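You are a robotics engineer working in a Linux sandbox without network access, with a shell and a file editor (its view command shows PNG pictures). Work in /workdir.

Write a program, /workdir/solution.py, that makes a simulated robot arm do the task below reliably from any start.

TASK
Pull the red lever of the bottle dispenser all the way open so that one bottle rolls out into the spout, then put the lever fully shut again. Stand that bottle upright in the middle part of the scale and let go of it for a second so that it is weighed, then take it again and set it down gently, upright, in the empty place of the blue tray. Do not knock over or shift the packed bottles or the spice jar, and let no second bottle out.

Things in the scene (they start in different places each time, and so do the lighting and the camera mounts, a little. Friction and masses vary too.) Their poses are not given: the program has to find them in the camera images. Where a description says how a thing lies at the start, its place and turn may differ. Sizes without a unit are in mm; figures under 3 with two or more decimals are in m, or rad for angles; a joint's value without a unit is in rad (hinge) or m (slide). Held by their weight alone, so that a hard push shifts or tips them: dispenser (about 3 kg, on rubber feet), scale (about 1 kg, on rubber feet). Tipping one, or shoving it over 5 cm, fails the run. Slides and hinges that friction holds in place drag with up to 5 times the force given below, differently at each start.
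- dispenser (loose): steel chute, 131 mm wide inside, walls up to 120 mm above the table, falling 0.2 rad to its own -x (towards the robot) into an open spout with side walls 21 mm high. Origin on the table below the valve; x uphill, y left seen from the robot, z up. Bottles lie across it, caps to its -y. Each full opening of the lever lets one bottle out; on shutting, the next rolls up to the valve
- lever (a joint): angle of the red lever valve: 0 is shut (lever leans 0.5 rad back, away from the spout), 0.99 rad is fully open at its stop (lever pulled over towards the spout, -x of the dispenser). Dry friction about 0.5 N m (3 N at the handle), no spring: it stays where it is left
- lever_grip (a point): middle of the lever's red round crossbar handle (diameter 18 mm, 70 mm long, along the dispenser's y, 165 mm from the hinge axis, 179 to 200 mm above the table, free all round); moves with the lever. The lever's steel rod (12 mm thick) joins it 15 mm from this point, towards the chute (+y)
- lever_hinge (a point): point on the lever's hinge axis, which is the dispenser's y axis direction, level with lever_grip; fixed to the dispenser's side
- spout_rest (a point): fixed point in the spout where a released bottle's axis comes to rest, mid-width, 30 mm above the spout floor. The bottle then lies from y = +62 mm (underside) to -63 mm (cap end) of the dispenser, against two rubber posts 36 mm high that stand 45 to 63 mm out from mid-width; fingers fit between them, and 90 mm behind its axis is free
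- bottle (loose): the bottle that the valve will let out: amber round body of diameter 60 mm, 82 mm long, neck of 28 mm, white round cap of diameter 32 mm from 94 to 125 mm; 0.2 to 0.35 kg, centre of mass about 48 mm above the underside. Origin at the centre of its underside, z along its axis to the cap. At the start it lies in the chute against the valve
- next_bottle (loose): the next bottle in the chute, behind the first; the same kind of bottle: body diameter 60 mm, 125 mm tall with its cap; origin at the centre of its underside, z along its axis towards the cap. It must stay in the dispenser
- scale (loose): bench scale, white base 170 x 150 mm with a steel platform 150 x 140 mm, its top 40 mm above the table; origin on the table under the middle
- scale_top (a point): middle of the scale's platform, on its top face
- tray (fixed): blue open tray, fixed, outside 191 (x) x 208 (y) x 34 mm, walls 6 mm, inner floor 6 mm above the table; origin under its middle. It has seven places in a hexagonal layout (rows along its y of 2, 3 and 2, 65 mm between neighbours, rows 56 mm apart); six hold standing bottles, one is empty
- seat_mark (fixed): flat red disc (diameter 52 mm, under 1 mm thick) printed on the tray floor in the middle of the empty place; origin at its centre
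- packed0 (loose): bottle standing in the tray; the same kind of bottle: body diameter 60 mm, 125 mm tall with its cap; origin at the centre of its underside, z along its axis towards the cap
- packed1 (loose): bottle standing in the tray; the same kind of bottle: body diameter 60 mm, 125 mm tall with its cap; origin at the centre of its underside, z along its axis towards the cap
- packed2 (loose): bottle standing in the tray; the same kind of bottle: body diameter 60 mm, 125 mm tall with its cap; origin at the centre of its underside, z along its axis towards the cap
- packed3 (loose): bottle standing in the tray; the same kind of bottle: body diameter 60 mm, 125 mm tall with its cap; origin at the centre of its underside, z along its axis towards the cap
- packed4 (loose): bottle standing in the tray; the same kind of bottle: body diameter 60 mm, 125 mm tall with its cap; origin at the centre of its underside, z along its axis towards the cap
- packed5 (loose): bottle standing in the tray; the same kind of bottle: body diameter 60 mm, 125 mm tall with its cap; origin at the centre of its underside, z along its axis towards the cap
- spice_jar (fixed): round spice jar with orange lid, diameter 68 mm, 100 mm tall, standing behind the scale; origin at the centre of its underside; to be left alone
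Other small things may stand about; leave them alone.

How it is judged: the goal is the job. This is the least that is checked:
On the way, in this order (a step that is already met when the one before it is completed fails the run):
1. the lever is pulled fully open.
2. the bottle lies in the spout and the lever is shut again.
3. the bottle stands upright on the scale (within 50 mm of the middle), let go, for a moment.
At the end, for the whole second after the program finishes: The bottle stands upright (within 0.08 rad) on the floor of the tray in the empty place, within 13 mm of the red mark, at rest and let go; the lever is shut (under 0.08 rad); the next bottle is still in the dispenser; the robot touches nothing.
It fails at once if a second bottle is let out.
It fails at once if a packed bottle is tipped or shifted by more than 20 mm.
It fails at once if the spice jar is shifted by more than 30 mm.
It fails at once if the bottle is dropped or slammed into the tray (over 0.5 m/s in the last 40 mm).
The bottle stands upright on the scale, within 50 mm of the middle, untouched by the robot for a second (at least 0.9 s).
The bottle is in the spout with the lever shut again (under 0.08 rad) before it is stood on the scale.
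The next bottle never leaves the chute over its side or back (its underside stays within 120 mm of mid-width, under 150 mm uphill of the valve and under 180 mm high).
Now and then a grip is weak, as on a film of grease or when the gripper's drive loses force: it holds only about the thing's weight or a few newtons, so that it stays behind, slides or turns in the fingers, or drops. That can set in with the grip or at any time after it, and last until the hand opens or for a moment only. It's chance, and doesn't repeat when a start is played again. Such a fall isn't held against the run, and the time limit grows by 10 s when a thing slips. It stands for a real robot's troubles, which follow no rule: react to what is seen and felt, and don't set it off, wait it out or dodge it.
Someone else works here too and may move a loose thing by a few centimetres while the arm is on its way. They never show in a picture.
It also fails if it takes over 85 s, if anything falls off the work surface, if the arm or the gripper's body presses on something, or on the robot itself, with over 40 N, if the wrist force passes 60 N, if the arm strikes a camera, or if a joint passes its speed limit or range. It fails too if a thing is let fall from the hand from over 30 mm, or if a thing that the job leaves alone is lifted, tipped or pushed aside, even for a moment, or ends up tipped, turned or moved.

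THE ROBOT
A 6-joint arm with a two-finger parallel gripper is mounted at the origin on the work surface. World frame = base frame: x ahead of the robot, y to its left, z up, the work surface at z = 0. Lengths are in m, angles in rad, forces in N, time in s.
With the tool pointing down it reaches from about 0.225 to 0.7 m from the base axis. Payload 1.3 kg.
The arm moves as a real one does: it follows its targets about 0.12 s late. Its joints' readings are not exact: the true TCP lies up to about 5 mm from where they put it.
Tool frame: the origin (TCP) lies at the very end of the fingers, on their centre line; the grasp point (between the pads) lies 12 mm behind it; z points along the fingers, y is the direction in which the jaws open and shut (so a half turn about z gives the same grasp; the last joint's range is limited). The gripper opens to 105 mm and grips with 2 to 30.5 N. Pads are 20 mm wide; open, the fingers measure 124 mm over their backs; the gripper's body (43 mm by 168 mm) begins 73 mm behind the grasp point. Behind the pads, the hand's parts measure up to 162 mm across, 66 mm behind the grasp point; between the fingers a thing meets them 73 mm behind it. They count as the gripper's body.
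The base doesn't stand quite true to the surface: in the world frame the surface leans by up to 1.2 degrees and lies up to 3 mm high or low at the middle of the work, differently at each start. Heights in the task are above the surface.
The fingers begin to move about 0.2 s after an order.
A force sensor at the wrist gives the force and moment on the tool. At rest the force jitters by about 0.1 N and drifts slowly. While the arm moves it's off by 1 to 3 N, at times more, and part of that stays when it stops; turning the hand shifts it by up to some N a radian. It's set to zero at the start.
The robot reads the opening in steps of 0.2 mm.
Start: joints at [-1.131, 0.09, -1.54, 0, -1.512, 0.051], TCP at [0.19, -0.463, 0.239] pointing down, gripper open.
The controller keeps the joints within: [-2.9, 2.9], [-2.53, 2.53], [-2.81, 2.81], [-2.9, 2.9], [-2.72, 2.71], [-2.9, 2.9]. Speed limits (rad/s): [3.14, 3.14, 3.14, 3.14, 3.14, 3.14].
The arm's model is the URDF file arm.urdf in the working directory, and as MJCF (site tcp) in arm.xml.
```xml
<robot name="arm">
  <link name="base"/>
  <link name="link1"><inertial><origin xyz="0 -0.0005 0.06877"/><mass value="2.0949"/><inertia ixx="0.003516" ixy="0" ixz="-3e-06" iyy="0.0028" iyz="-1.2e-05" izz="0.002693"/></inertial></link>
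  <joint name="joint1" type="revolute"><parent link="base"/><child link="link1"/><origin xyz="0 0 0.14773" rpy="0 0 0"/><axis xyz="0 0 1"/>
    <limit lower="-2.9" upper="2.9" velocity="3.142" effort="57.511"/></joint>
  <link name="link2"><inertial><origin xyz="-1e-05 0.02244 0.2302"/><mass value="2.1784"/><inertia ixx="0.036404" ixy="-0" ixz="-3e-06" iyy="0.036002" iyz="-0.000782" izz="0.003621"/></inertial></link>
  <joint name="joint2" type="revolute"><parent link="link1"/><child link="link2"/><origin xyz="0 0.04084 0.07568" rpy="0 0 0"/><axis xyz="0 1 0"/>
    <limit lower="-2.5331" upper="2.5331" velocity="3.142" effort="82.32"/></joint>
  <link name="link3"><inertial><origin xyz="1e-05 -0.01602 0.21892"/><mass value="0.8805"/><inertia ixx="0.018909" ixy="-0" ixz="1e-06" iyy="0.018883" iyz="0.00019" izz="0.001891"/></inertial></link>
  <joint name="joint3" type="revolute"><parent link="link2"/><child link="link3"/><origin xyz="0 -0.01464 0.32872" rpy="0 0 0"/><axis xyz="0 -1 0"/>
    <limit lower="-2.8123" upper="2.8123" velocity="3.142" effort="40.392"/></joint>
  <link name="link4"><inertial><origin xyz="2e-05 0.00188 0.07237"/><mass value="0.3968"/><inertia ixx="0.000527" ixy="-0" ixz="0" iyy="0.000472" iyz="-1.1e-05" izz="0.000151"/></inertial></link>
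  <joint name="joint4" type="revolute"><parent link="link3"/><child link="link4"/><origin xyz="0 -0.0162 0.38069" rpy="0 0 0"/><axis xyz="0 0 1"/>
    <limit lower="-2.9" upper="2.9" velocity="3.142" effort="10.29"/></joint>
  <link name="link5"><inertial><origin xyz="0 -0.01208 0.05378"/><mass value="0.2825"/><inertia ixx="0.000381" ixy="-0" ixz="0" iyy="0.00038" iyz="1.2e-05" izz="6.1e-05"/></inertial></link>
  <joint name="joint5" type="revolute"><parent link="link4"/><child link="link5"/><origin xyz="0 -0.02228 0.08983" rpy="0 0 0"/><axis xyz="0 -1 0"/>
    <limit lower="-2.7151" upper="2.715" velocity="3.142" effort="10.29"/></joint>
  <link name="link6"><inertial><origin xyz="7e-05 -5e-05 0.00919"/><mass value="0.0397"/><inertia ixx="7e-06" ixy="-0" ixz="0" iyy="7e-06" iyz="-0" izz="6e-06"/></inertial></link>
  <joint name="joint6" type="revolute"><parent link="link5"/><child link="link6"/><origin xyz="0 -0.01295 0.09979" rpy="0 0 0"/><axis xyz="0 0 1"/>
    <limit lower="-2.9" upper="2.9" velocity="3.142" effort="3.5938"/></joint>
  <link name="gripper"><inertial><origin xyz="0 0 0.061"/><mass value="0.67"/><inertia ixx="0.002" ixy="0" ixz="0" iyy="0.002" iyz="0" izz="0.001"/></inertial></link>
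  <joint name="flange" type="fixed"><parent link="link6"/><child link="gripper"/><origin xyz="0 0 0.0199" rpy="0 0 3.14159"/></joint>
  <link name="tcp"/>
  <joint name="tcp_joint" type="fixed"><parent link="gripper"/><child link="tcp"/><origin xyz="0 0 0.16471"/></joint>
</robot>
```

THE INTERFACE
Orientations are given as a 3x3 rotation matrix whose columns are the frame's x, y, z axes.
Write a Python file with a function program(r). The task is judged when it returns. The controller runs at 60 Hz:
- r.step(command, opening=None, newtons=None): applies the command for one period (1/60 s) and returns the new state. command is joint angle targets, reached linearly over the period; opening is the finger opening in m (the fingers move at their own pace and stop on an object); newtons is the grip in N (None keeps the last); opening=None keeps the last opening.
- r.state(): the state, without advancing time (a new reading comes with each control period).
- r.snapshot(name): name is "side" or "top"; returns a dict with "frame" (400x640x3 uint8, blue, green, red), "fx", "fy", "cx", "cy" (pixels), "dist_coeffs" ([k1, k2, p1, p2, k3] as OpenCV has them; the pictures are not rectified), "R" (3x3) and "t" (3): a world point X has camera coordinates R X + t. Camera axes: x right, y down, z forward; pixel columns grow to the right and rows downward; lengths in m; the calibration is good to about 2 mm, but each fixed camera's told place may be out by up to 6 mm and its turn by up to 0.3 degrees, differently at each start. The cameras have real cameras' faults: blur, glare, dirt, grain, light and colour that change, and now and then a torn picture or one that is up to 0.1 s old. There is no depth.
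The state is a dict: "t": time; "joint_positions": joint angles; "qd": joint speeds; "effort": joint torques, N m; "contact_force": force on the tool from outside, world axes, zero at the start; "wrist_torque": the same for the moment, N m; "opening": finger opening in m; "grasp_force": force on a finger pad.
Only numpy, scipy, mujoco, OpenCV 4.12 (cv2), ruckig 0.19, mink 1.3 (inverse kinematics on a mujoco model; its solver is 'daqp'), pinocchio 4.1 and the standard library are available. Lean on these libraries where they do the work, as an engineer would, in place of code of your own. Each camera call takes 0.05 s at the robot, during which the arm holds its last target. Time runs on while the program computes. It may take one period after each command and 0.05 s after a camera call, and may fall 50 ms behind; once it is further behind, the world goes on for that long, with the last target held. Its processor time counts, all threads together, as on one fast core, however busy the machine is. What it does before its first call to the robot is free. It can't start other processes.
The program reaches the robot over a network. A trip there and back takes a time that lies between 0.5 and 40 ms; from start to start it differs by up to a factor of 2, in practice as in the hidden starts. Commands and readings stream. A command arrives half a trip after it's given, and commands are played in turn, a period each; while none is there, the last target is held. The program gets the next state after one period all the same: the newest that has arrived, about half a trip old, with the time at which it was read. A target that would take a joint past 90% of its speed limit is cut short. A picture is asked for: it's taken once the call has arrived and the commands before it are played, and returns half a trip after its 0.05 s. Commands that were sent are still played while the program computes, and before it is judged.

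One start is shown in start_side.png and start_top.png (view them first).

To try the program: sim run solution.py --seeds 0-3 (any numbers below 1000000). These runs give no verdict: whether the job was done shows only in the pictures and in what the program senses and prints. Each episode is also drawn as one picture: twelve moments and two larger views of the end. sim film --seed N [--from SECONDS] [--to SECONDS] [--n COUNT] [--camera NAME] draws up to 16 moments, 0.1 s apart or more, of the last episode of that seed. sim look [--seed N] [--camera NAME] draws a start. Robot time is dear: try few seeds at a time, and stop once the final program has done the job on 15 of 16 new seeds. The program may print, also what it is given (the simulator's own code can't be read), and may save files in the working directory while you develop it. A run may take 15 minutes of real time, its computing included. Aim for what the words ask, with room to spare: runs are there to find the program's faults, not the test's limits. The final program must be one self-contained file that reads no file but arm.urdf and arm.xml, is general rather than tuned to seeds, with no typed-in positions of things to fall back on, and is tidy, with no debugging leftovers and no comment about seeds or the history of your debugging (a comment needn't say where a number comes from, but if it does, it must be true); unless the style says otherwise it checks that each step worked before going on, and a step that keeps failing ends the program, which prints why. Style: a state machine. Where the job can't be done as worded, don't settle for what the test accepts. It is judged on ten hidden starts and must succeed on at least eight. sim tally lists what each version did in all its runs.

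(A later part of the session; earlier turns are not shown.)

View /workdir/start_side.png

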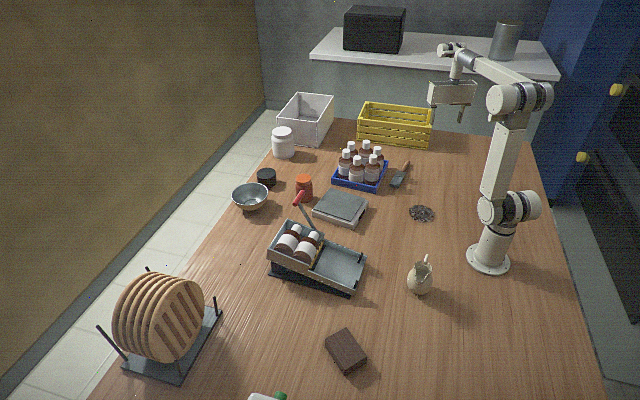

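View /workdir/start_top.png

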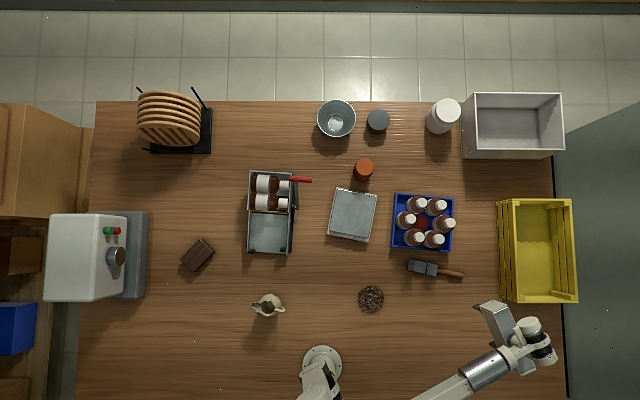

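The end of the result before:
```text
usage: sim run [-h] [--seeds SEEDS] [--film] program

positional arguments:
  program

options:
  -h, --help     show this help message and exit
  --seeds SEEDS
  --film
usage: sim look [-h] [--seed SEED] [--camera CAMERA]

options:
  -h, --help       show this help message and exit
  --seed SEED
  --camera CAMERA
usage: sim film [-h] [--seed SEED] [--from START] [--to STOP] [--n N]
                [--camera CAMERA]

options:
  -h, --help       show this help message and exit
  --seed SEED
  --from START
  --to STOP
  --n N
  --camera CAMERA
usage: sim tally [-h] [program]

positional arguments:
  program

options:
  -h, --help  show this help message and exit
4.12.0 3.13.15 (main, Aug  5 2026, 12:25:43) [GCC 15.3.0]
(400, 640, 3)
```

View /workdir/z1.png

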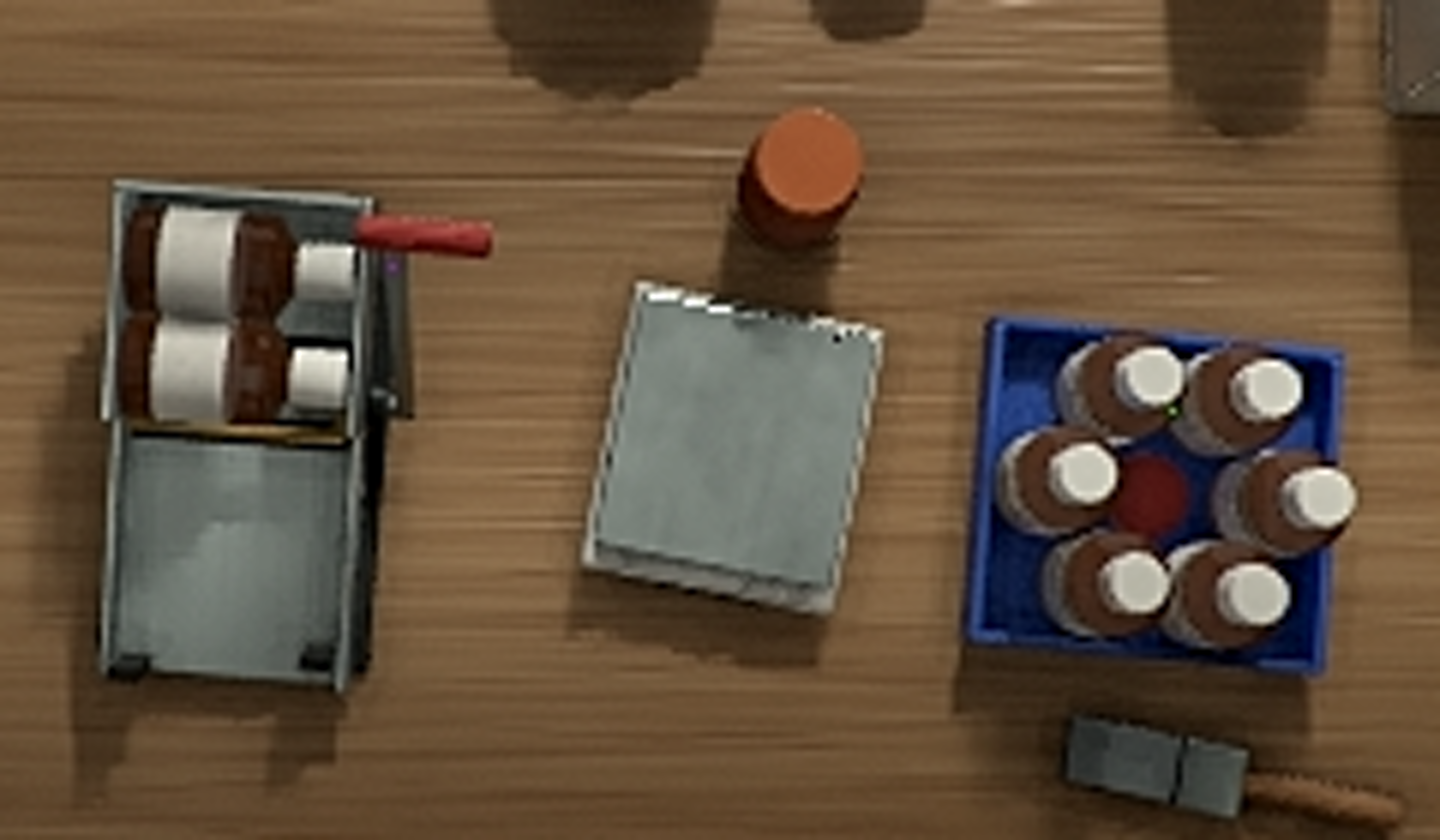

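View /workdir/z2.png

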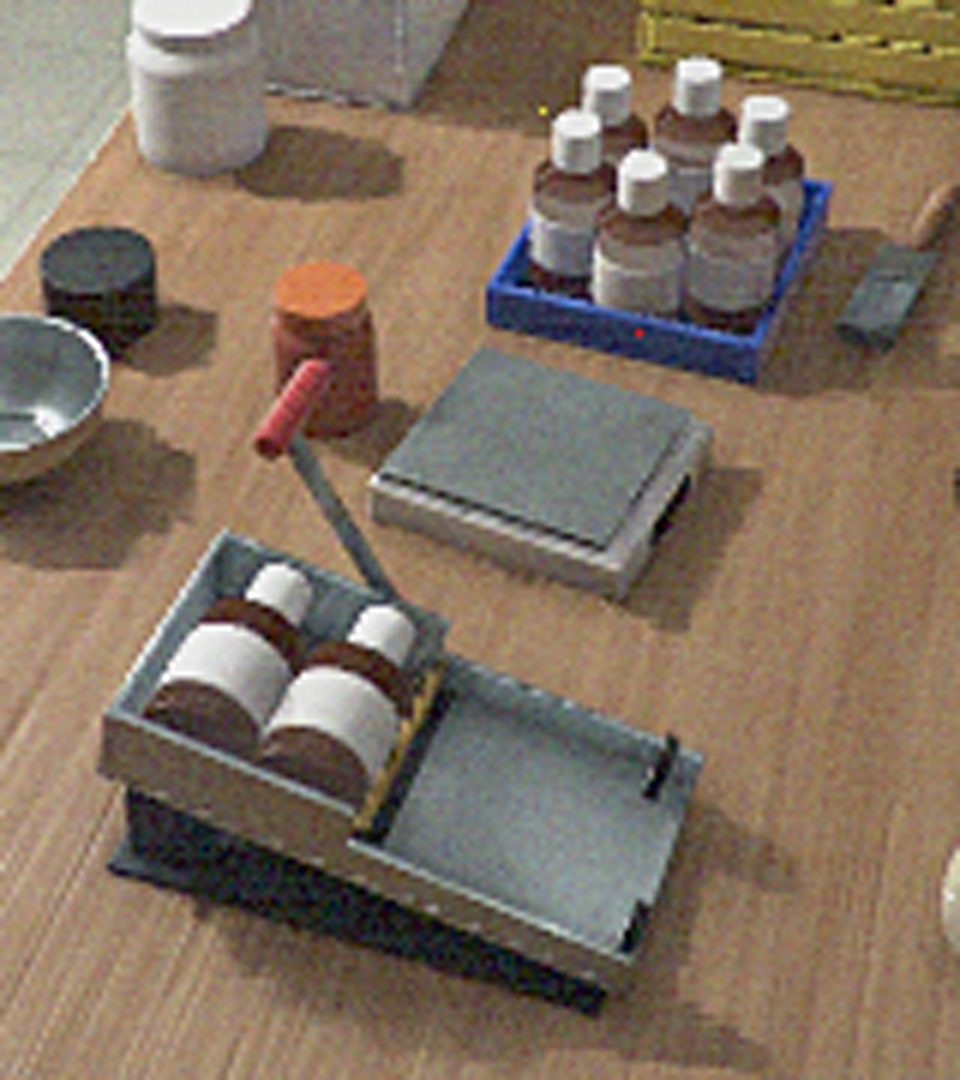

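```bash
cd /workdir; mkdir -p data dev; cat > dev/grab.py <<'E'
import pickle, time, os, numpy as np
def program(r):
    out={'side':[], 'top':[]}
    for k in range(4):
        for n in ('side','top'):
            out[n].append(r.snapshot(n))
    s=r.state(); print(s)
    for n in out:
        d=out[n][0]; print(n,{k:v for k,v in d.items() if k!='frame'}, 'pos', -np.array(d['R']).T@np.array(d['t']))
    key=abs(hash(tuple(np.round(np.array(out['top'][0]['t']),5))))%10**8
    print('KEY',key)
    pickle.dump(out,open(f'/workdir/data/start_{key}.pkl','wb'))
E
time sim run dev/grab.py --seeds 0-11 > dev/grab.log; head -60 dev/grab.log; grep -E "KEY|seed" dev/grab.log; ls data pics
```

```text
seed 0: ran (1.98 s)
  peaks (forces smoothed over 0.04 s; joint_speed as a share of its limit): {'wrist_N': 0.03, 'joint_speed': 0.0}
  printed:
    {'t': 0.6667, 'joint_positions': array([-1.13149596e+00,  9.09436361e-02, -1.54189457e+00,  1.20862018e-04,
           -1.51150768e+00,  5.04987701e-02]), 'qd': array([ 0.00021224, -0.00041159,  0.00032638, -0.00069193,  0.00063357,
           -0.00038952]), 'effort': array([-3.06824688e-02, -9.07875738e+00,  8.22918453e+00, -2.82768336e-01,
           -2.31228895e-04, -1.01055245e-02]), 'contact_force': array([-0.11983434,  0.08480495,  0.04743681]), 'wrist_torque': array([ 0.00556439,  0.00033851, -0.0001541 ]), 'grasp_force': 0.0, 'opening': 0.10507799999999999}
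    side {'fx': 366.35, 'fy': 366.46, 'cx': 321.98, 'cy': 193.03, 'dist_coeffs': array([-0.0326 ,  0.03686, -0.00016, -0.00024, -0.01284]), 'R': array([[-0.95483438, -0.29685179,  0.01305107],
           [-0.19511546,  0.59325885, -0.78100826],
           [ 0.22410104, -0.74828   , -0.62438431]]), 't': array([0.52909863, 0.21992203, 1.17414554])} pos [0.28498452 0.9051828  0.89797367]
    top {'fx': 359.50000000000006, 'fy': 359.11111111111114, 'cx': 327.5388888888889, 'cy': 200.0, 'dist_coeffs': array([-5.457e-02,  6.415e-02,  2.800e-04, -1.000e-05, -2.073e-02]), 'R': array([[-0.00734025, -0.99993153, -0.00911357],
           [-0.99353205,  0.00832542, -0.11324642],
           [ 0.11331454,  0.00822337, -0.99352513]]), 't': array([-0.01655844,  0.57280258,  1.20988266])} pos [ 0.43187888 -0.03127543  1.26676577]
    KEY 47107712
seed 1: ran (1.86 s)
  peaks (forces smoothed over 0.04 s; joint_speed as a share of its limit): {'wrist_N': 0.02, 'joint_speed': 0.0}
  printed:
    {'t': 0.55, 'joint_positions': array([-1.13151219e+00,  9.09405466e-02, -1.54189438e+00,  1.11816420e-04,
           -1.51150544e+00,  5.05024547e-02]), 'qd': array([-7.79588821e-04, -2.91511033e-04,  2.79728471e-04, -5.66494872e-04,
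            1.77447387e-04,  6.19696855e-05]), 'effort': array([  0.13625208, -12.93471365,   8.29918474,  -0.30783252,
             0.06695885,   0.06276677]), 'contact_force': array([-0.01662621,  0.03008608,  0.20511633]), 'wrist_torque': array([-0.00233579, -0.00256637, -0.0012955 ]), 'grasp_force': 0.0, 'opening': 0.10507799999999999}
    side {'fx': 366.35, 'fy': 366.46, 'cx': 321.98, 'cy': 193.03, 'dist_coeffs': array([-0.0326 ,  0.03686, -0.00016, -0.00024, -0.01284]), 'R': array([[-9.63390803e-01, -2.68100512e-01, -5.26046988e-04],
           [-1.66912978e-01,  6.01317283e-01, -7.81381842e-01],
           [ 2.09805193e-01, -7.52688276e-01, -6.24052995e-01]]), 't': array([0.53814057, 0.19569797, 1.20081412])} pos [0.29916717 0.9304379  0.90256958]
    top {'fx': 359.50000000000006, 'fy': 359.11111111111114, 'cx': 327.5388888888889, 'cy': 200.0, 'dist_coeffs': array([-5.457e-02,  6.415e-02,  2.800e-04, -1.000e-05, -2.073e-02]), 'R': array([[-2.00903164e-02, -9.99796641e-01, -1.74798890e-03],
           [-9.94118337e-01,  2.01622484e-02, -1.06405904e-01],
           [ 1.06419509e-01, -4.00020473e-04, -9.94321240e-01]]), 't': array([0.00580528, 0.5697655 , 1.2336559 ])} pos [ 0.4352459  -0.00519017  1.28728682]
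    KEY 77435664
seed 2: ran (1.93 s)
  peaks (forces smoothed over 0.04 s; joint_speed as a share of its limit): {'wrist_N': 0.02, 'joint_speed': 0.0}
  printed:
    {'t': 0.6167, 'joint_positions': array([-1.13149142e+00,  9.09374976e-02, -1.54189351e+00,  1.22841963e-04,
           -1.51150832e+00,  5.04985546e-02]), 'qd': array([ 3.85052464e-04, -6.60756553e-05,  4.40707778e-04, -4.34450841e-04,
           -5.80864614e-04,  8.19279425e-04]), 'effort': array([-1.42774372e-01, -1.28251447e+01,  8.26128846e+00, -3.05899025e-01,
            1.04927921e-02, -3.91272039e-02]), 'contact_force': array([-0.06772266, -0.03032365, -0.03259008]), 'wrist_torque': array([ 0.00127636, -0.00694769,  0.00124461]), 'grasp_force': 0.0, 'opening': 0.10507799999999999}
    side {'fx': 366.35, 'fy': 366.46, 'cx': 321.98, 'cy': 193.03, 'dist_coeffs': array([-0.0326 ,  0.03686, -0.00016, -0.00024, -0.01284]), 'R': array([[-0.95429134, -0.29883702, -0.00494606],
           [-0.18526279,  0.60443301, -0.7748151 ],
           [ 0.234533  , -0.73848302, -0.63216857]]), 't': array([0.54428802, 0.21754429, 1.20430702])} pos [0.27726247 0.92052275 0.93257373]
    top {'fx': 359.50000000000006, 'fy': 359.11111111111114, 'cx': 327.5388888888889, 'cy': 200.0, 'dist_coeffs': array([-5.457e-02,  6.415e-02,  2.800e-04, -1.000e-05, -2.073e-02]), 'R': array([[ 0.01446861, -0.99981528,  0.01265157],
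           [-0.99243861, -0.01590194, -0.1217076 ],
           [ 0.12188631, -0.01079497, -0.99248536]]), 't': array([-0.029951  ,  0.57448624,  1.22860783])} pos [ 0.4208252  -0.00754724  1.28967356]
    KEY 42965491
seed 3: ran (1.88 s)
  peaks (forces smoothed over 0.04 s; joint_speed as a share of its limit): {'wrist_N': 0.01, 'joint_speed': 0.0}
  printed:
    {'t': 0.575, 'joint_positions': array([-1.13148784e+00,  9.09442214e-02, -1.53970346e+00,  1.27084923e-04,
           -1.51150342e+00,  5.05012147e-02]), 'qd': array([-0.00075065,  0.00076071, -0.000577  , -0.00086359, -0.00128176,
            0.00103308]), 'effort': array([ -0.19744692, -13.08850968,  10.18394738,  -0.30768899,
            -0.04789457,   0.05298174]), 'contact_force': array([-0.04306844, -0.16225307,  0.05844094]), 'wrist_torque': array([-0.00032688,  0.00707994, -0.00238225]), 'grasp_force': 0.0, 'opening': 0.10507799999999999}
    side {'fx': 366.35, 'fy': 366.46, 'cx': 321.98, 'cy': 193.03, 'dist_coeffs': array([-0.0326 ,  0.03686, -0.00016, -0.00024, -0.01284]), 'R': array([[-0.95748434, -0.28824135, -0.01186032],
           [-0.16195966,  0.57111261, -0.80473564],
           [ 0.23873167, -0.76860088, -0.59351485]]), 't': array([0.51583453, 0.21704563, 1.18287423])} pos [0.24666658 0.93388552 0.88283574]
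    top {'fx': 359.50000000000006, 'fy': 359.11111111111114, 'cx': 327.5388888888889, 'cy': 200.0, 'dist_coeffs': array([-5.457e-02,  6.415e-02,  2.800e-04, -1.000e-05, -2.073e-02]), 'R': array([[ 0.02355345, -0.99963436, -0.01328066],
           [-0.99387201, -0.02197846, -0.10832995],
           [ 0.10799845,  0.01575082, -0.99402628]]), 't': array([-0.00649627,  0.54934604,  1.23453002])} pos [ 0.41280534 -0.01386498  1.28657964]
    KEY 66753439
seed 4: ran (1.89 s)
  peaks (forces smoothed over 0.04 s; joint_speed as a share of its limit): {'wrist_N': 0.01, 'joint_speed': 0.0}
  printed:
    {'t': 0.5833, 'joint_positions': array([-1.13150823e+00,  9.09458941e-02, -1.53970575e+00,  1.12448113e-04,
seed 0: ran (1.98 s)
    KEY 47107712
seed 1: ran (1.86 s)
    KEY 77435664
seed 2: ran (1.93 s)
    KEY 42965491
seed 3: ran (1.88 s)
    KEY 66753439
seed 4: ran (1.89 s)
    KEY 99532777
seed 5: ran (1.9 s)
    KEY 97152863
seed 6: ran (1.9 s)
    KEY 96687679
seed 7: ran (1.97 s)
    KEY 60514438
seed 8: ran (1.87 s)
    KEY 53927696
seed 9: ran (1.98 s)
    KEY 11924598
seed 10: ran (1.87 s)
    KEY 58390972
seed 11: ran (1.97 s)
    KEY 73591457
data:
start_11924598.pkl
start_42965491.pkl
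start_47107712.pkl
start_53927696.pkl
start_58390972.pkl
start_60514438.pkl
start_66753439.pkl
start_73591457.pkl
start_77435664.pkl
start_96687679.pkl
start_97152863.pkl
start_99532777.pkl

pics:

real	0m28.197s
user	0m0.025s
sys	0m0.012s
```

```bash
cd /workdir; i=0; for k in $(grep KEY dev/grab.log | awk '{print $2}'); do mv data/start_$k.pkl data/s$i.pkl; i=$((i+1)); done
cat > dev/mont.py <<'E'
import pickle,cv2,numpy as np
for cam,(y0,y1,x0,x1),f in (('top',(120,300,190,500),2),('side',(110,330,220,450),2)):
    ims=[]
    for i in range(12):
        d=pickle.load(open(f'data/s{i}.pkl','rb'))
        im=cv2.resize(d[cam][0]['frame'][y0:y1,x0:x1],None,fx=f,fy=f,interpolation=cv2.INTER_CUBIC)
        cv2.putText(im,str(i),(5,20),0,0.7,(0,255,255),2)
        ims.append(im)
    c=3 if cam=='top' else 4
    cv2.imwrite(f'm_{cam}.png',np.vstack([np.hstack(ims[j:j+c]) for j in range(0,12,c)]))
E
python3 dev/mont.py; sim look --seed 1; sim look --seed 1 --camera foo; ls . pics
```

View /workdir/m_top.png

View /workdir/m_side.png

```text
picture: /workdir/pics/look_1.png
.:
arm.urdf
arm.xml
data
dev
m_side.png
m_top.png
pics
start_side.png
start_top.png
z1.png
z2.png

pics:
look_1.png
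refused: cameras: side, top
```

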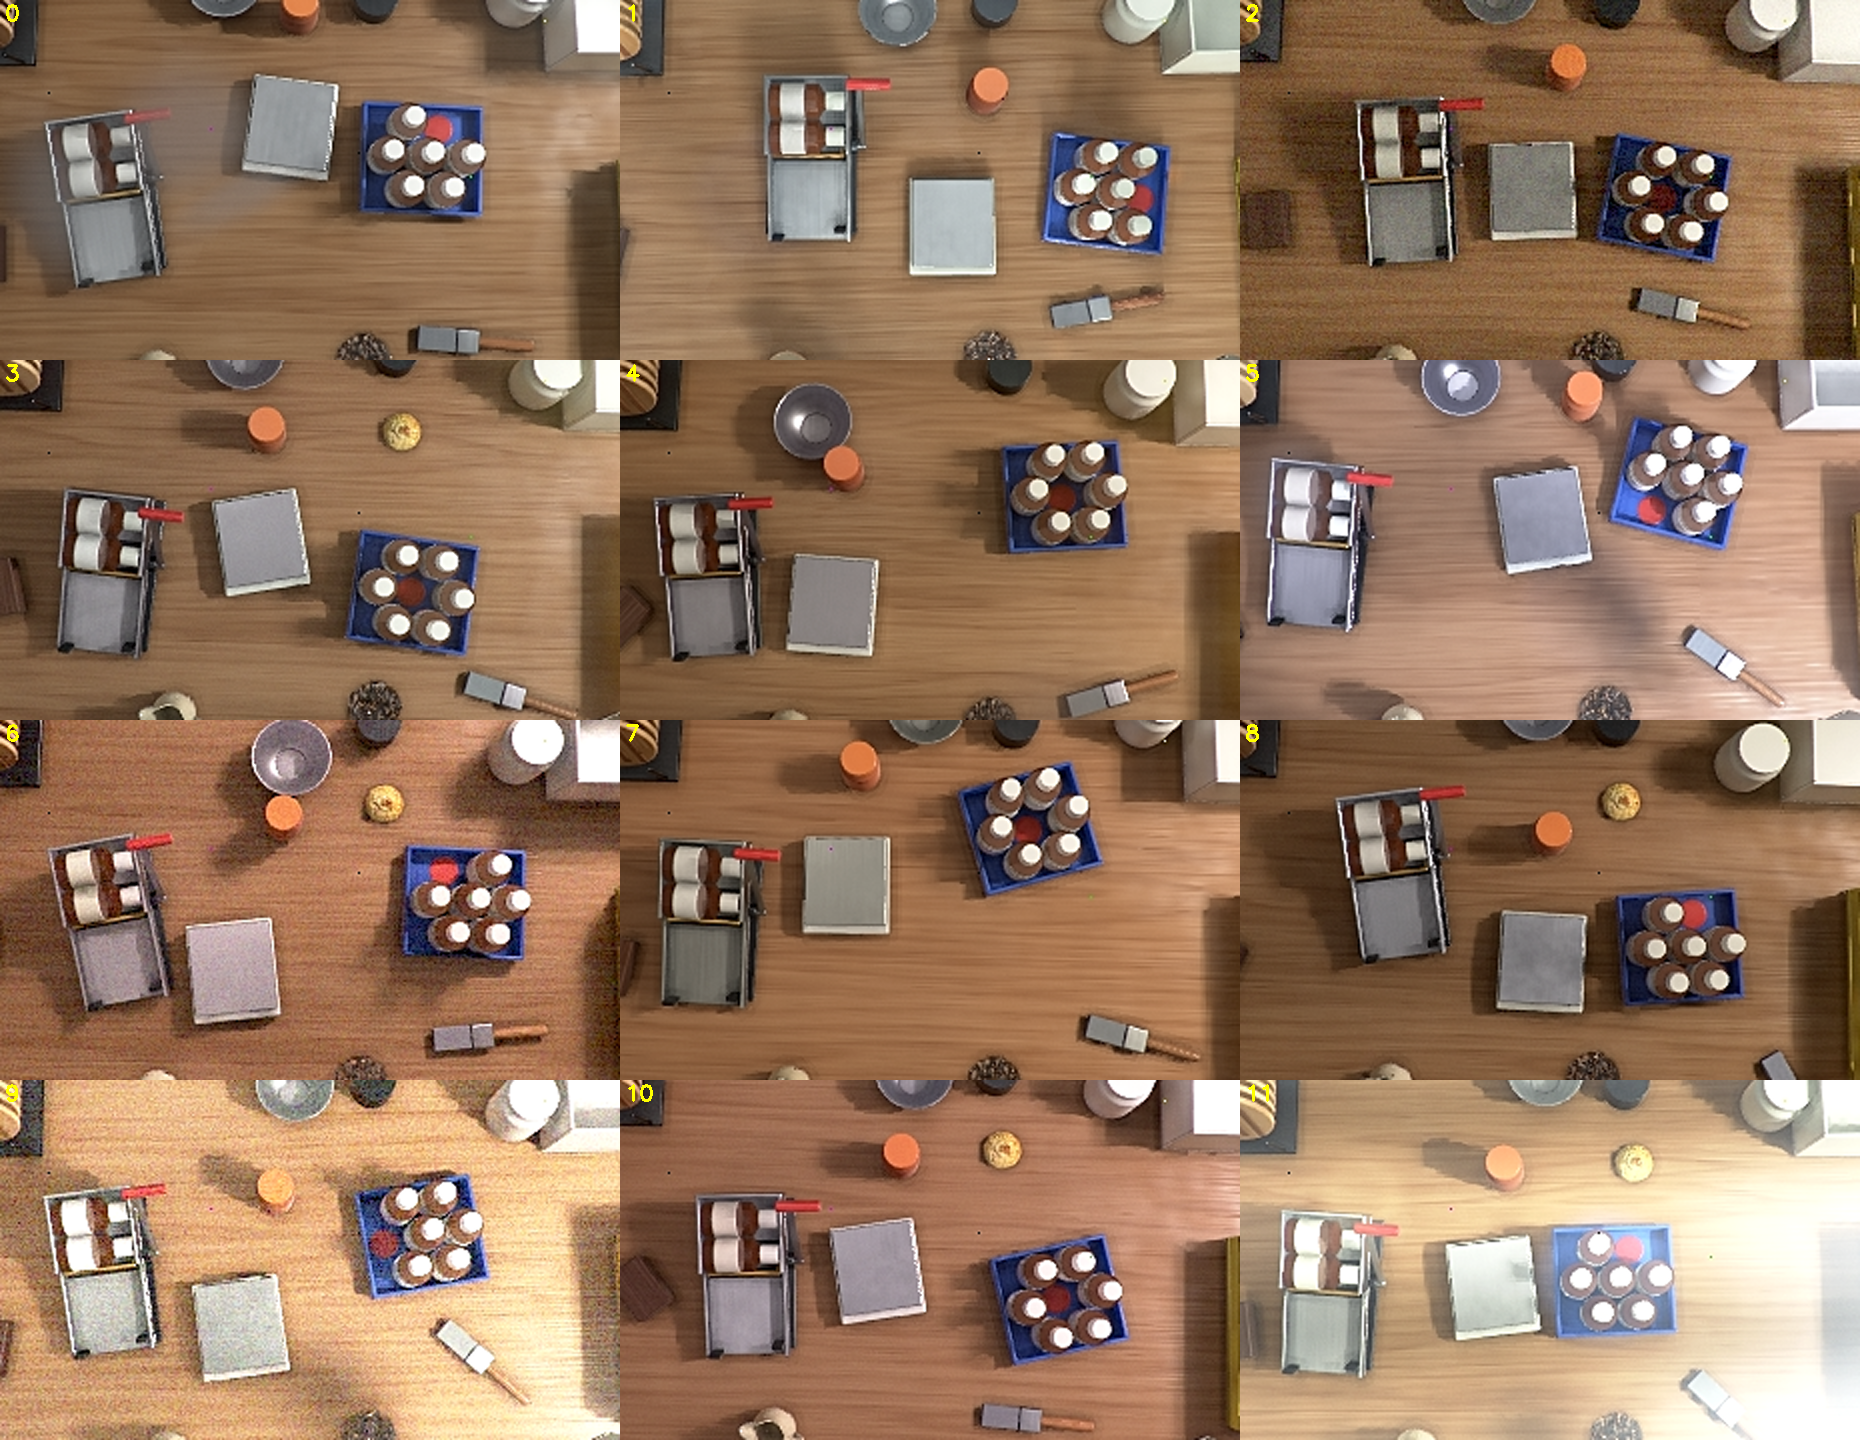

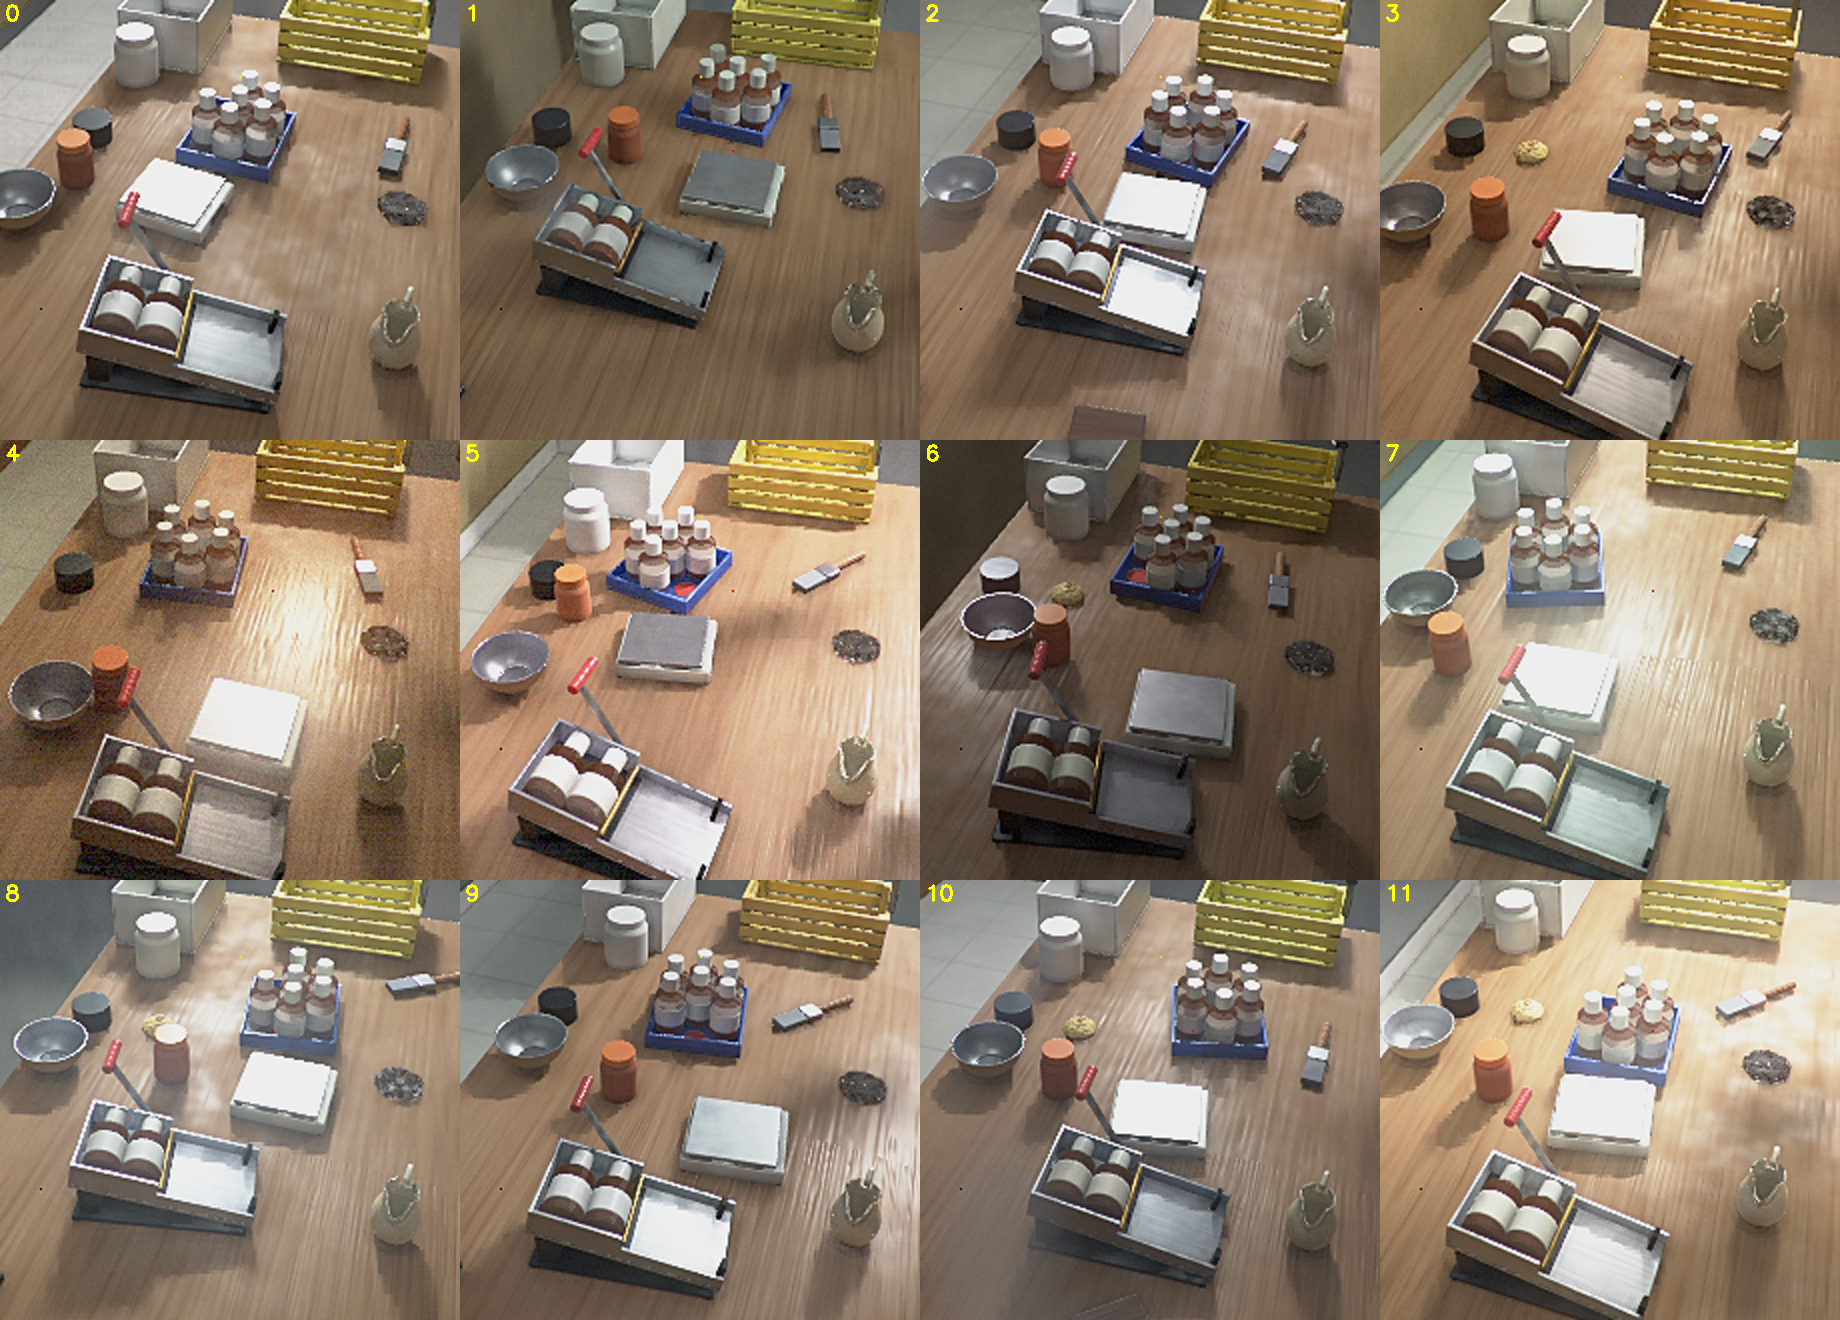

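View /workdir/pics/look_1.png

```bash
cd /workdir; cat > dev/zoom.py <<'E'
import pickle,cv2,numpy as np,sys
def zoom(im,x0,y0,x1,y1,f,gain=1):
    z=cv2.resize(np.clip(im[y0:y1,x0:x1]*gain,0,255).astype(np.uint8),None,fx=f,fy=f,interpolation=cv2.INTER_CUBIC)
    for x in range((x0+9)//10*10,x1,10):
        X=int((x-x0+.5)*f); cv2.line(z,(X,0),(X,10),(0,255,255)); cv2.putText(z,str(x),(X-14,24),0,.45,(0,255,255))
    for y in range((y0+9)//10*10,y1,10):
        Y=int((y-y0+.5)*f); cv2.line(z,(0,Y),(10,Y),(0,255,255)); cv2.putText(z,str(y),(12,Y+4),0,.45,(0,255,255))
    return z
if __name__=='__main__':
    d=pickle.load(open('data/s10.pkl','rb'))
    t=np.mean([s['frame'] for s in d['top']],0); s=np.mean([s['frame'] for s in d['side']],0)
    a=zoom(t,220,170,310,270,10,1.2); b=zoom(s,265,210,390,330,10,1.4)
    a=cv2.copyMakeBorder(a,0,200,0,0,0)
    cv2.imwrite('z1.png',np.hstack([a,b]))
E
python3 dev/zoom.py
```

View /workdir/z1.png

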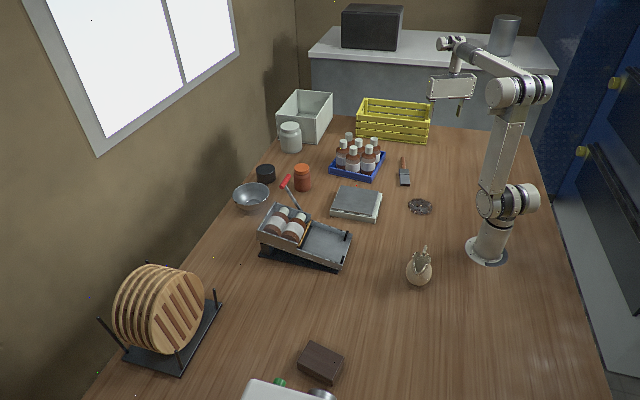

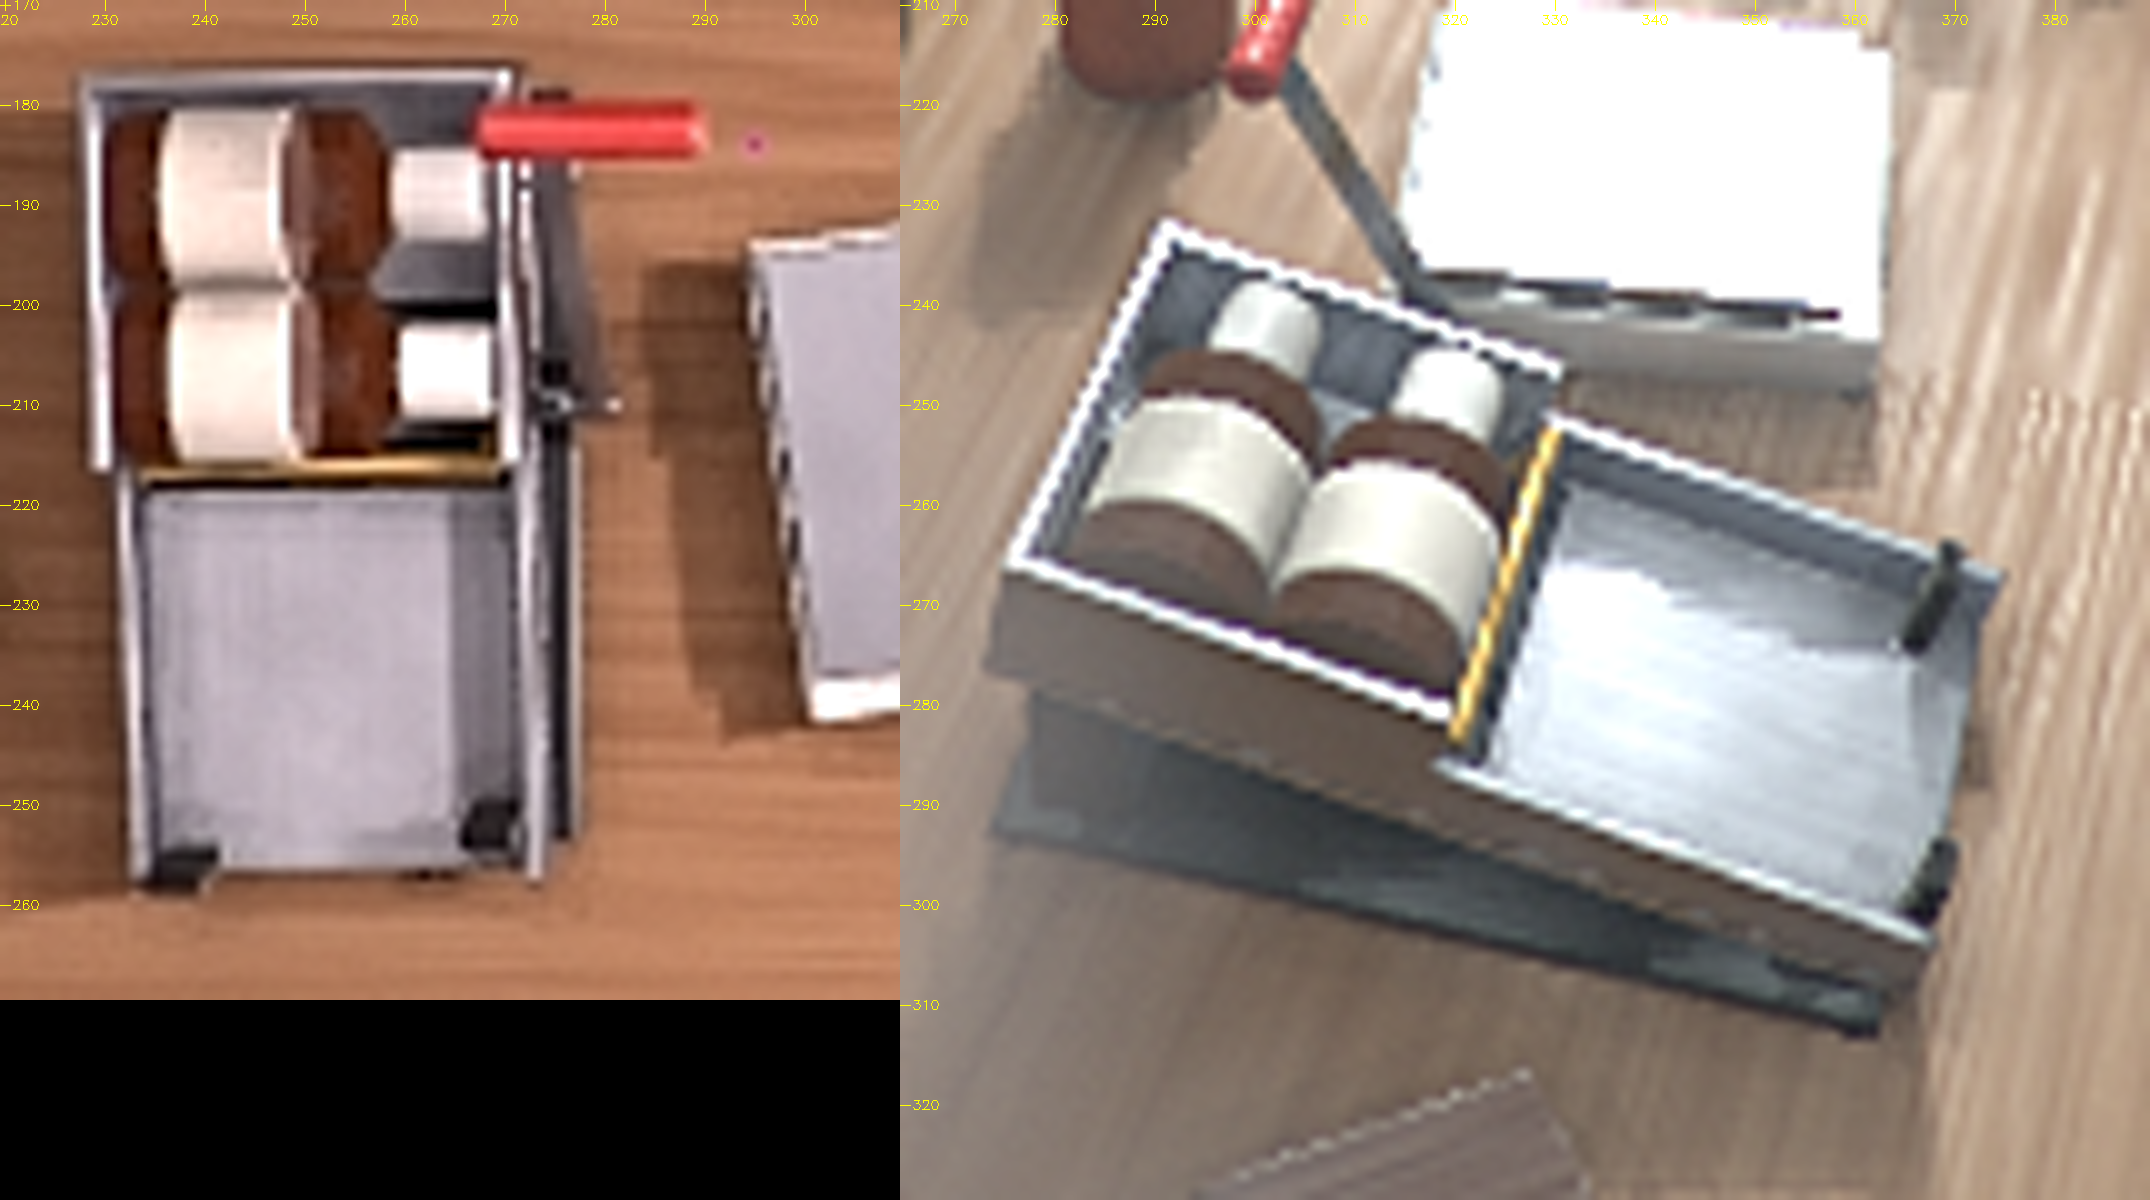

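```bash
cd /workdir; cat > dev/tri.py <<'E'
import pickle,cv2,numpy as np
def ray(s,uv):
    K=np.array([[s['fx'],0,s['cx']],[0,s['fy'],s['cy']],[0,0,1]])
    n=cv2.undistortPoints(np.array([[uv]],float),K,s['dist_coeffs'])[0,0]
    d=s['R'].T@np.r_[n,1]; return -s['R'].T@s['t'],d/np.linalg.norm(d)
def tri(a,b,u,v):
    A=0;B=0;rs=[ray(a,u),ray(b,v)]
    for o,d in rs:
        M=np.eye(3)-np.outer(d,d);A=A+M;B=B+M@o
    p=np.linalg.solve(A,B); o,d=rs[0]
    return p,np.linalg.norm(np.cross(p-o,d))
if __name__=='__main__':
    d=pickle.load(open('data/s10.pkl','rb'))
    T=lambda x,y:(220+x/10-.5,170+y/10-.5); S=lambda x,y:(265+(x-900)/10-.5,210+y/10-.5)
    P={'backL':(T(90,82),S(1015,560)),'backR':(T(505,75),S(1167,228)),'stepL':(T(102,470),S(1455,717)),'stepR':(T(512,463),S(1560,372)),
    'lowL0':(T(125,475),S(1437,765)),'endL':(T(142,882),S(1930,940)),'endR':(T(537,880),S(2000,575)),'hand_in':(T(478,130),S(1252,78)),
    'gateL':(T(140,475),S(1458,742)),'gateR':(T(500,468),S(1552,428)),'postR':(T(485,838),S(1945,550)),'postL':(T(170,880),S(1940,855)),
    'lab1':(T(230,375),S(1395,520)),'cap1':(T(445,370),S(1452,385)),'cap2':(T(438,192),S(1266,315))}
    Q={k:tri(d['top'][0],d['side'][0],*v) for k,v in P.items()}
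    ex=(Q['backL'][0]+Q['backR'][0]-Q['endL'][0]-Q['endR'][0]);ex[2]=0;ex/=np.linalg.norm(ex);ey=np.cross([0,0,1],ex)
    mid=(Q['backL'][0]+Q['backR'][0]+Q['endL'][0]+Q['endR'][0])/4
    o=mid+ex*((Q['hand_in'][0]-mid)@ex-.0791);o[2]=0
    print(o,ex)
    for k,(p,e) in Q.items(): print(k,np.round(1000*np.array([(p-o)@ex,(p-o)@ey,p[2]]),1),round(e*1000,1))
E
python3 dev/tri.py
```

```text
[0.50475542 0.23503418 0.        ] [0.99948326 0.03214368 0.        ]
backL [104.7  69.5 109. ] 0.3
backR [105.8 -69.5 108.2] 0.4
stepL [-25.6  70.2  86.7] 1.3
stepR [-23.2 -68.2  84. ] 0.3
lowL0 [-24.   69.4  62. ] 1.7
endL [-168.5   69.2   35.6] 0.7
endR [-168.1  -69.2   34.8] 0.3
hand_in [ 79.1 -72.3 177.8] 0.9
gateL [-26.2  62.9  65.8] 0.4
gateR [-23.9 -61.1  65.7] 0.3
postR [-150.9  -54.8   57.7] 0.3
postL [-166.2   54.4   55.4] 1.0
lab1 [  5.8  22.2 106.7] 0.9
cap1 [  7.2 -46.9  91.1] 1.3
cap2 [ 66.6 -46.6 104.2] 0.9
```

```bash
cd /workdir; cat > dev/explore.py <<'E'
import pickle, time, numpy as np, mujoco, mink
from scipy.spatial.transform import Rotation as Ro, Slerp
m=mujoco.MjModel.from_xml_path('arm.xml'); cfg=mink.Configuration(m)
task=mink.FrameTask('tcp','site',1.0,0.3)
def fk(q):
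    cfg.update(np.array(q,float)); T=cfg.get_transform_frame_to_world('tcp','site').as_matrix(); return T[:3,3].copy(),T[:3,:3].copy()
def ik(p,R,q):
    cfg.update(q.copy()); task.set_target(mink.SE3.from_rotation_and_translation(mink.SO3.from_matrix(R),p))
    for i in range(3): cfg.integrate_inplace(mink.solve_ik(cfg,[task],1.,'daqp',damping=1e-6),1.)
    return cfg.q.copy()
def program(r):
    log=[];snaps=[]
    S=dict(q=np.array(r.state()['joint_positions']))
    S['p'],S['R']=fk(S['q']); print(S['R'])
    def step(p,R,tag,**k):
        S['q']=ik(p,R,S['q']);S['p'],S['R']=p,R
        s=r.step(S['q'],**k); log.append((tag,p,S['q'],s,fk(s['joint_positions'])[0])); return s
    def hold(T,tag,**k):
        for i in range(int(T*60)): s=step(S['p'],S['R'],tag,**k)
        return s
    def move(p,R,T,tag,**k):
        p0=S['p'];sl=Slerp([0,1],Ro.from_matrix([S['R'],R]))
        for u in np.linspace(0,1,int(T*60)):
            u=u**3*(10-15*u+6*u*u); step(p0+(p-p0)*u,sl(min(u,1)).as_matrix(),tag,**k)
    def snap(tag):
        s=hold(.35,'wait'); snaps.append((tag,s,{n:[r.snapshot(n) for _ in range(2)] for n in('side','top')}))
    def guard(d,v,maxd,thr,tag):
        f0=np.mean([l[3]['contact_force'] for l in log[-8:]],0);p0=S['p']
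        for i in range(int(maxd/v*60)):
            s=step(p0+d*v*i/60,S['R'],tag)
            if -(s['contact_force']-f0)@d>thr: print(tag,'hit',S['p'],log[-1][4]);break
        hold(.4,tag+'h')
    o=np.array([.5048,.2350,0]);ex=np.array([.99948,.03214,0]);ez=np.array([0,0,1.]);ey=np.cross(ez,ex)
    D=lambda x,y,z:o+ex*x+ey*y+ez*z
    def tool(z,y): return np.c_[np.cross(y,z),y,z]
    sg=np.sign(S['R'][:,1]@np.array([1,0,0])); print(sg)
    Rd=tool(-ez,ex*sg)
    snap('start')
    move(np.array([.42,-.25,.3]),Rd,1.5,'m',opening=.04);snap('a')
    arc=lambda a,dx=0:D(.165*np.sin(.5-a)+dx,-.12,.035+.165*np.cos(.5-a)-.016)
    move(arc(0)+ez*.07,Rd,1.5,'m');snap('hover')
    move(arc(0),Rd,1.,'down');hold(.5,'close',opening=.03);snap('at')
    for a in np.r_[np.linspace(0,.9,120),np.linspace(.9,1.01,45)]: step(arc(a,-.006),Rd,'open')
    hold(1,'opened');snap('open')
    for a in np.r_[np.linspace(1.01,.1,120),np.linspace(.1,-.02,45)]: step(arc(a,.006*min(1,(1.01-a)*20-1)),Rd,'shut')
    hold(.4,'shutd');move(arc(0),Rd,.3,'m',opening=.045);hold(.4,'m')
    move(arc(0)+ez*.08,Rd,.7,'m');snap('shut')
    c=np.sqrt(.5);zt=ey*c-ez*c;Rt=tool(zt,ex*sg);g=D(-.131,.012,.052)
    move(g-zt*.06+ez*.15,Rt,1.5,'m',opening=.085);move(g-zt*.08,Rt,1,'m');snap('pre')
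    move(g+zt*.012,Rt,1.2,'app');hold(1.,'grip',opening=0.,newtons=30);snap('grip')
    move(S['p']+ez*.12,Rt,1.,'lift');snap('lift')
    z2=-ey*c-ez*c;R2=tool(z2,ex*sg);sc=np.array([.46,.03,.04])
    move(sc+ez*.15+z2*.012,Rd,1.3,'m');move(sc+ez*.1+z2*.012+ez*.04,R2,1.,'m');snap('upr')
    pickle.dump((log,snaps),open('/workdir/data/explore.pkl','wb'))
    move(S['p']-ez*.075,R2,1.,'m');hold(.3,'m');guard(-ez,.015,.04,4,'setd');snap('set')
    hold(.8,'rel',opening=.1);move(S['p']-z2*.06+ez*.12,R2,1,'m');snap('rel')
    z3=Ro.from_rotvec(ex*.45).apply(-ez);R3=tool(z3,ex*sg);cap=sc+ez*.112
    move(cap-z3*.06,R3,1.2,'m',opening=.07);snap('precap');move(cap+z3*.012,R3,.8,'m');hold(1,'grip2',opening=0.)
    snap('cap');move(S['p']+ez*.12,R3,1,'lift2');snap('caplift')
    move(np.array([.42,-.25,.29]),R3,1.5,'m');snap('over')
    move(S['p'],Rd,1,'m');snap('overv')
    pickle.dump((log,snaps),open('/workdir/data/explore.pkl','wb'))
E
python3 - <<'E'
import sys;sys.path.insert(0,'dev')
from tri import *
d=pickle.load(open('data/s10.pkl','rb'))
o,v=ray(d['top'][0],(190+(878-620)/2,120+(1268-1080)/2));print(o+v*(.04-o[2])/v[2])
E
```

```text
[0.49516374 0.00415707 0.04      ]
```

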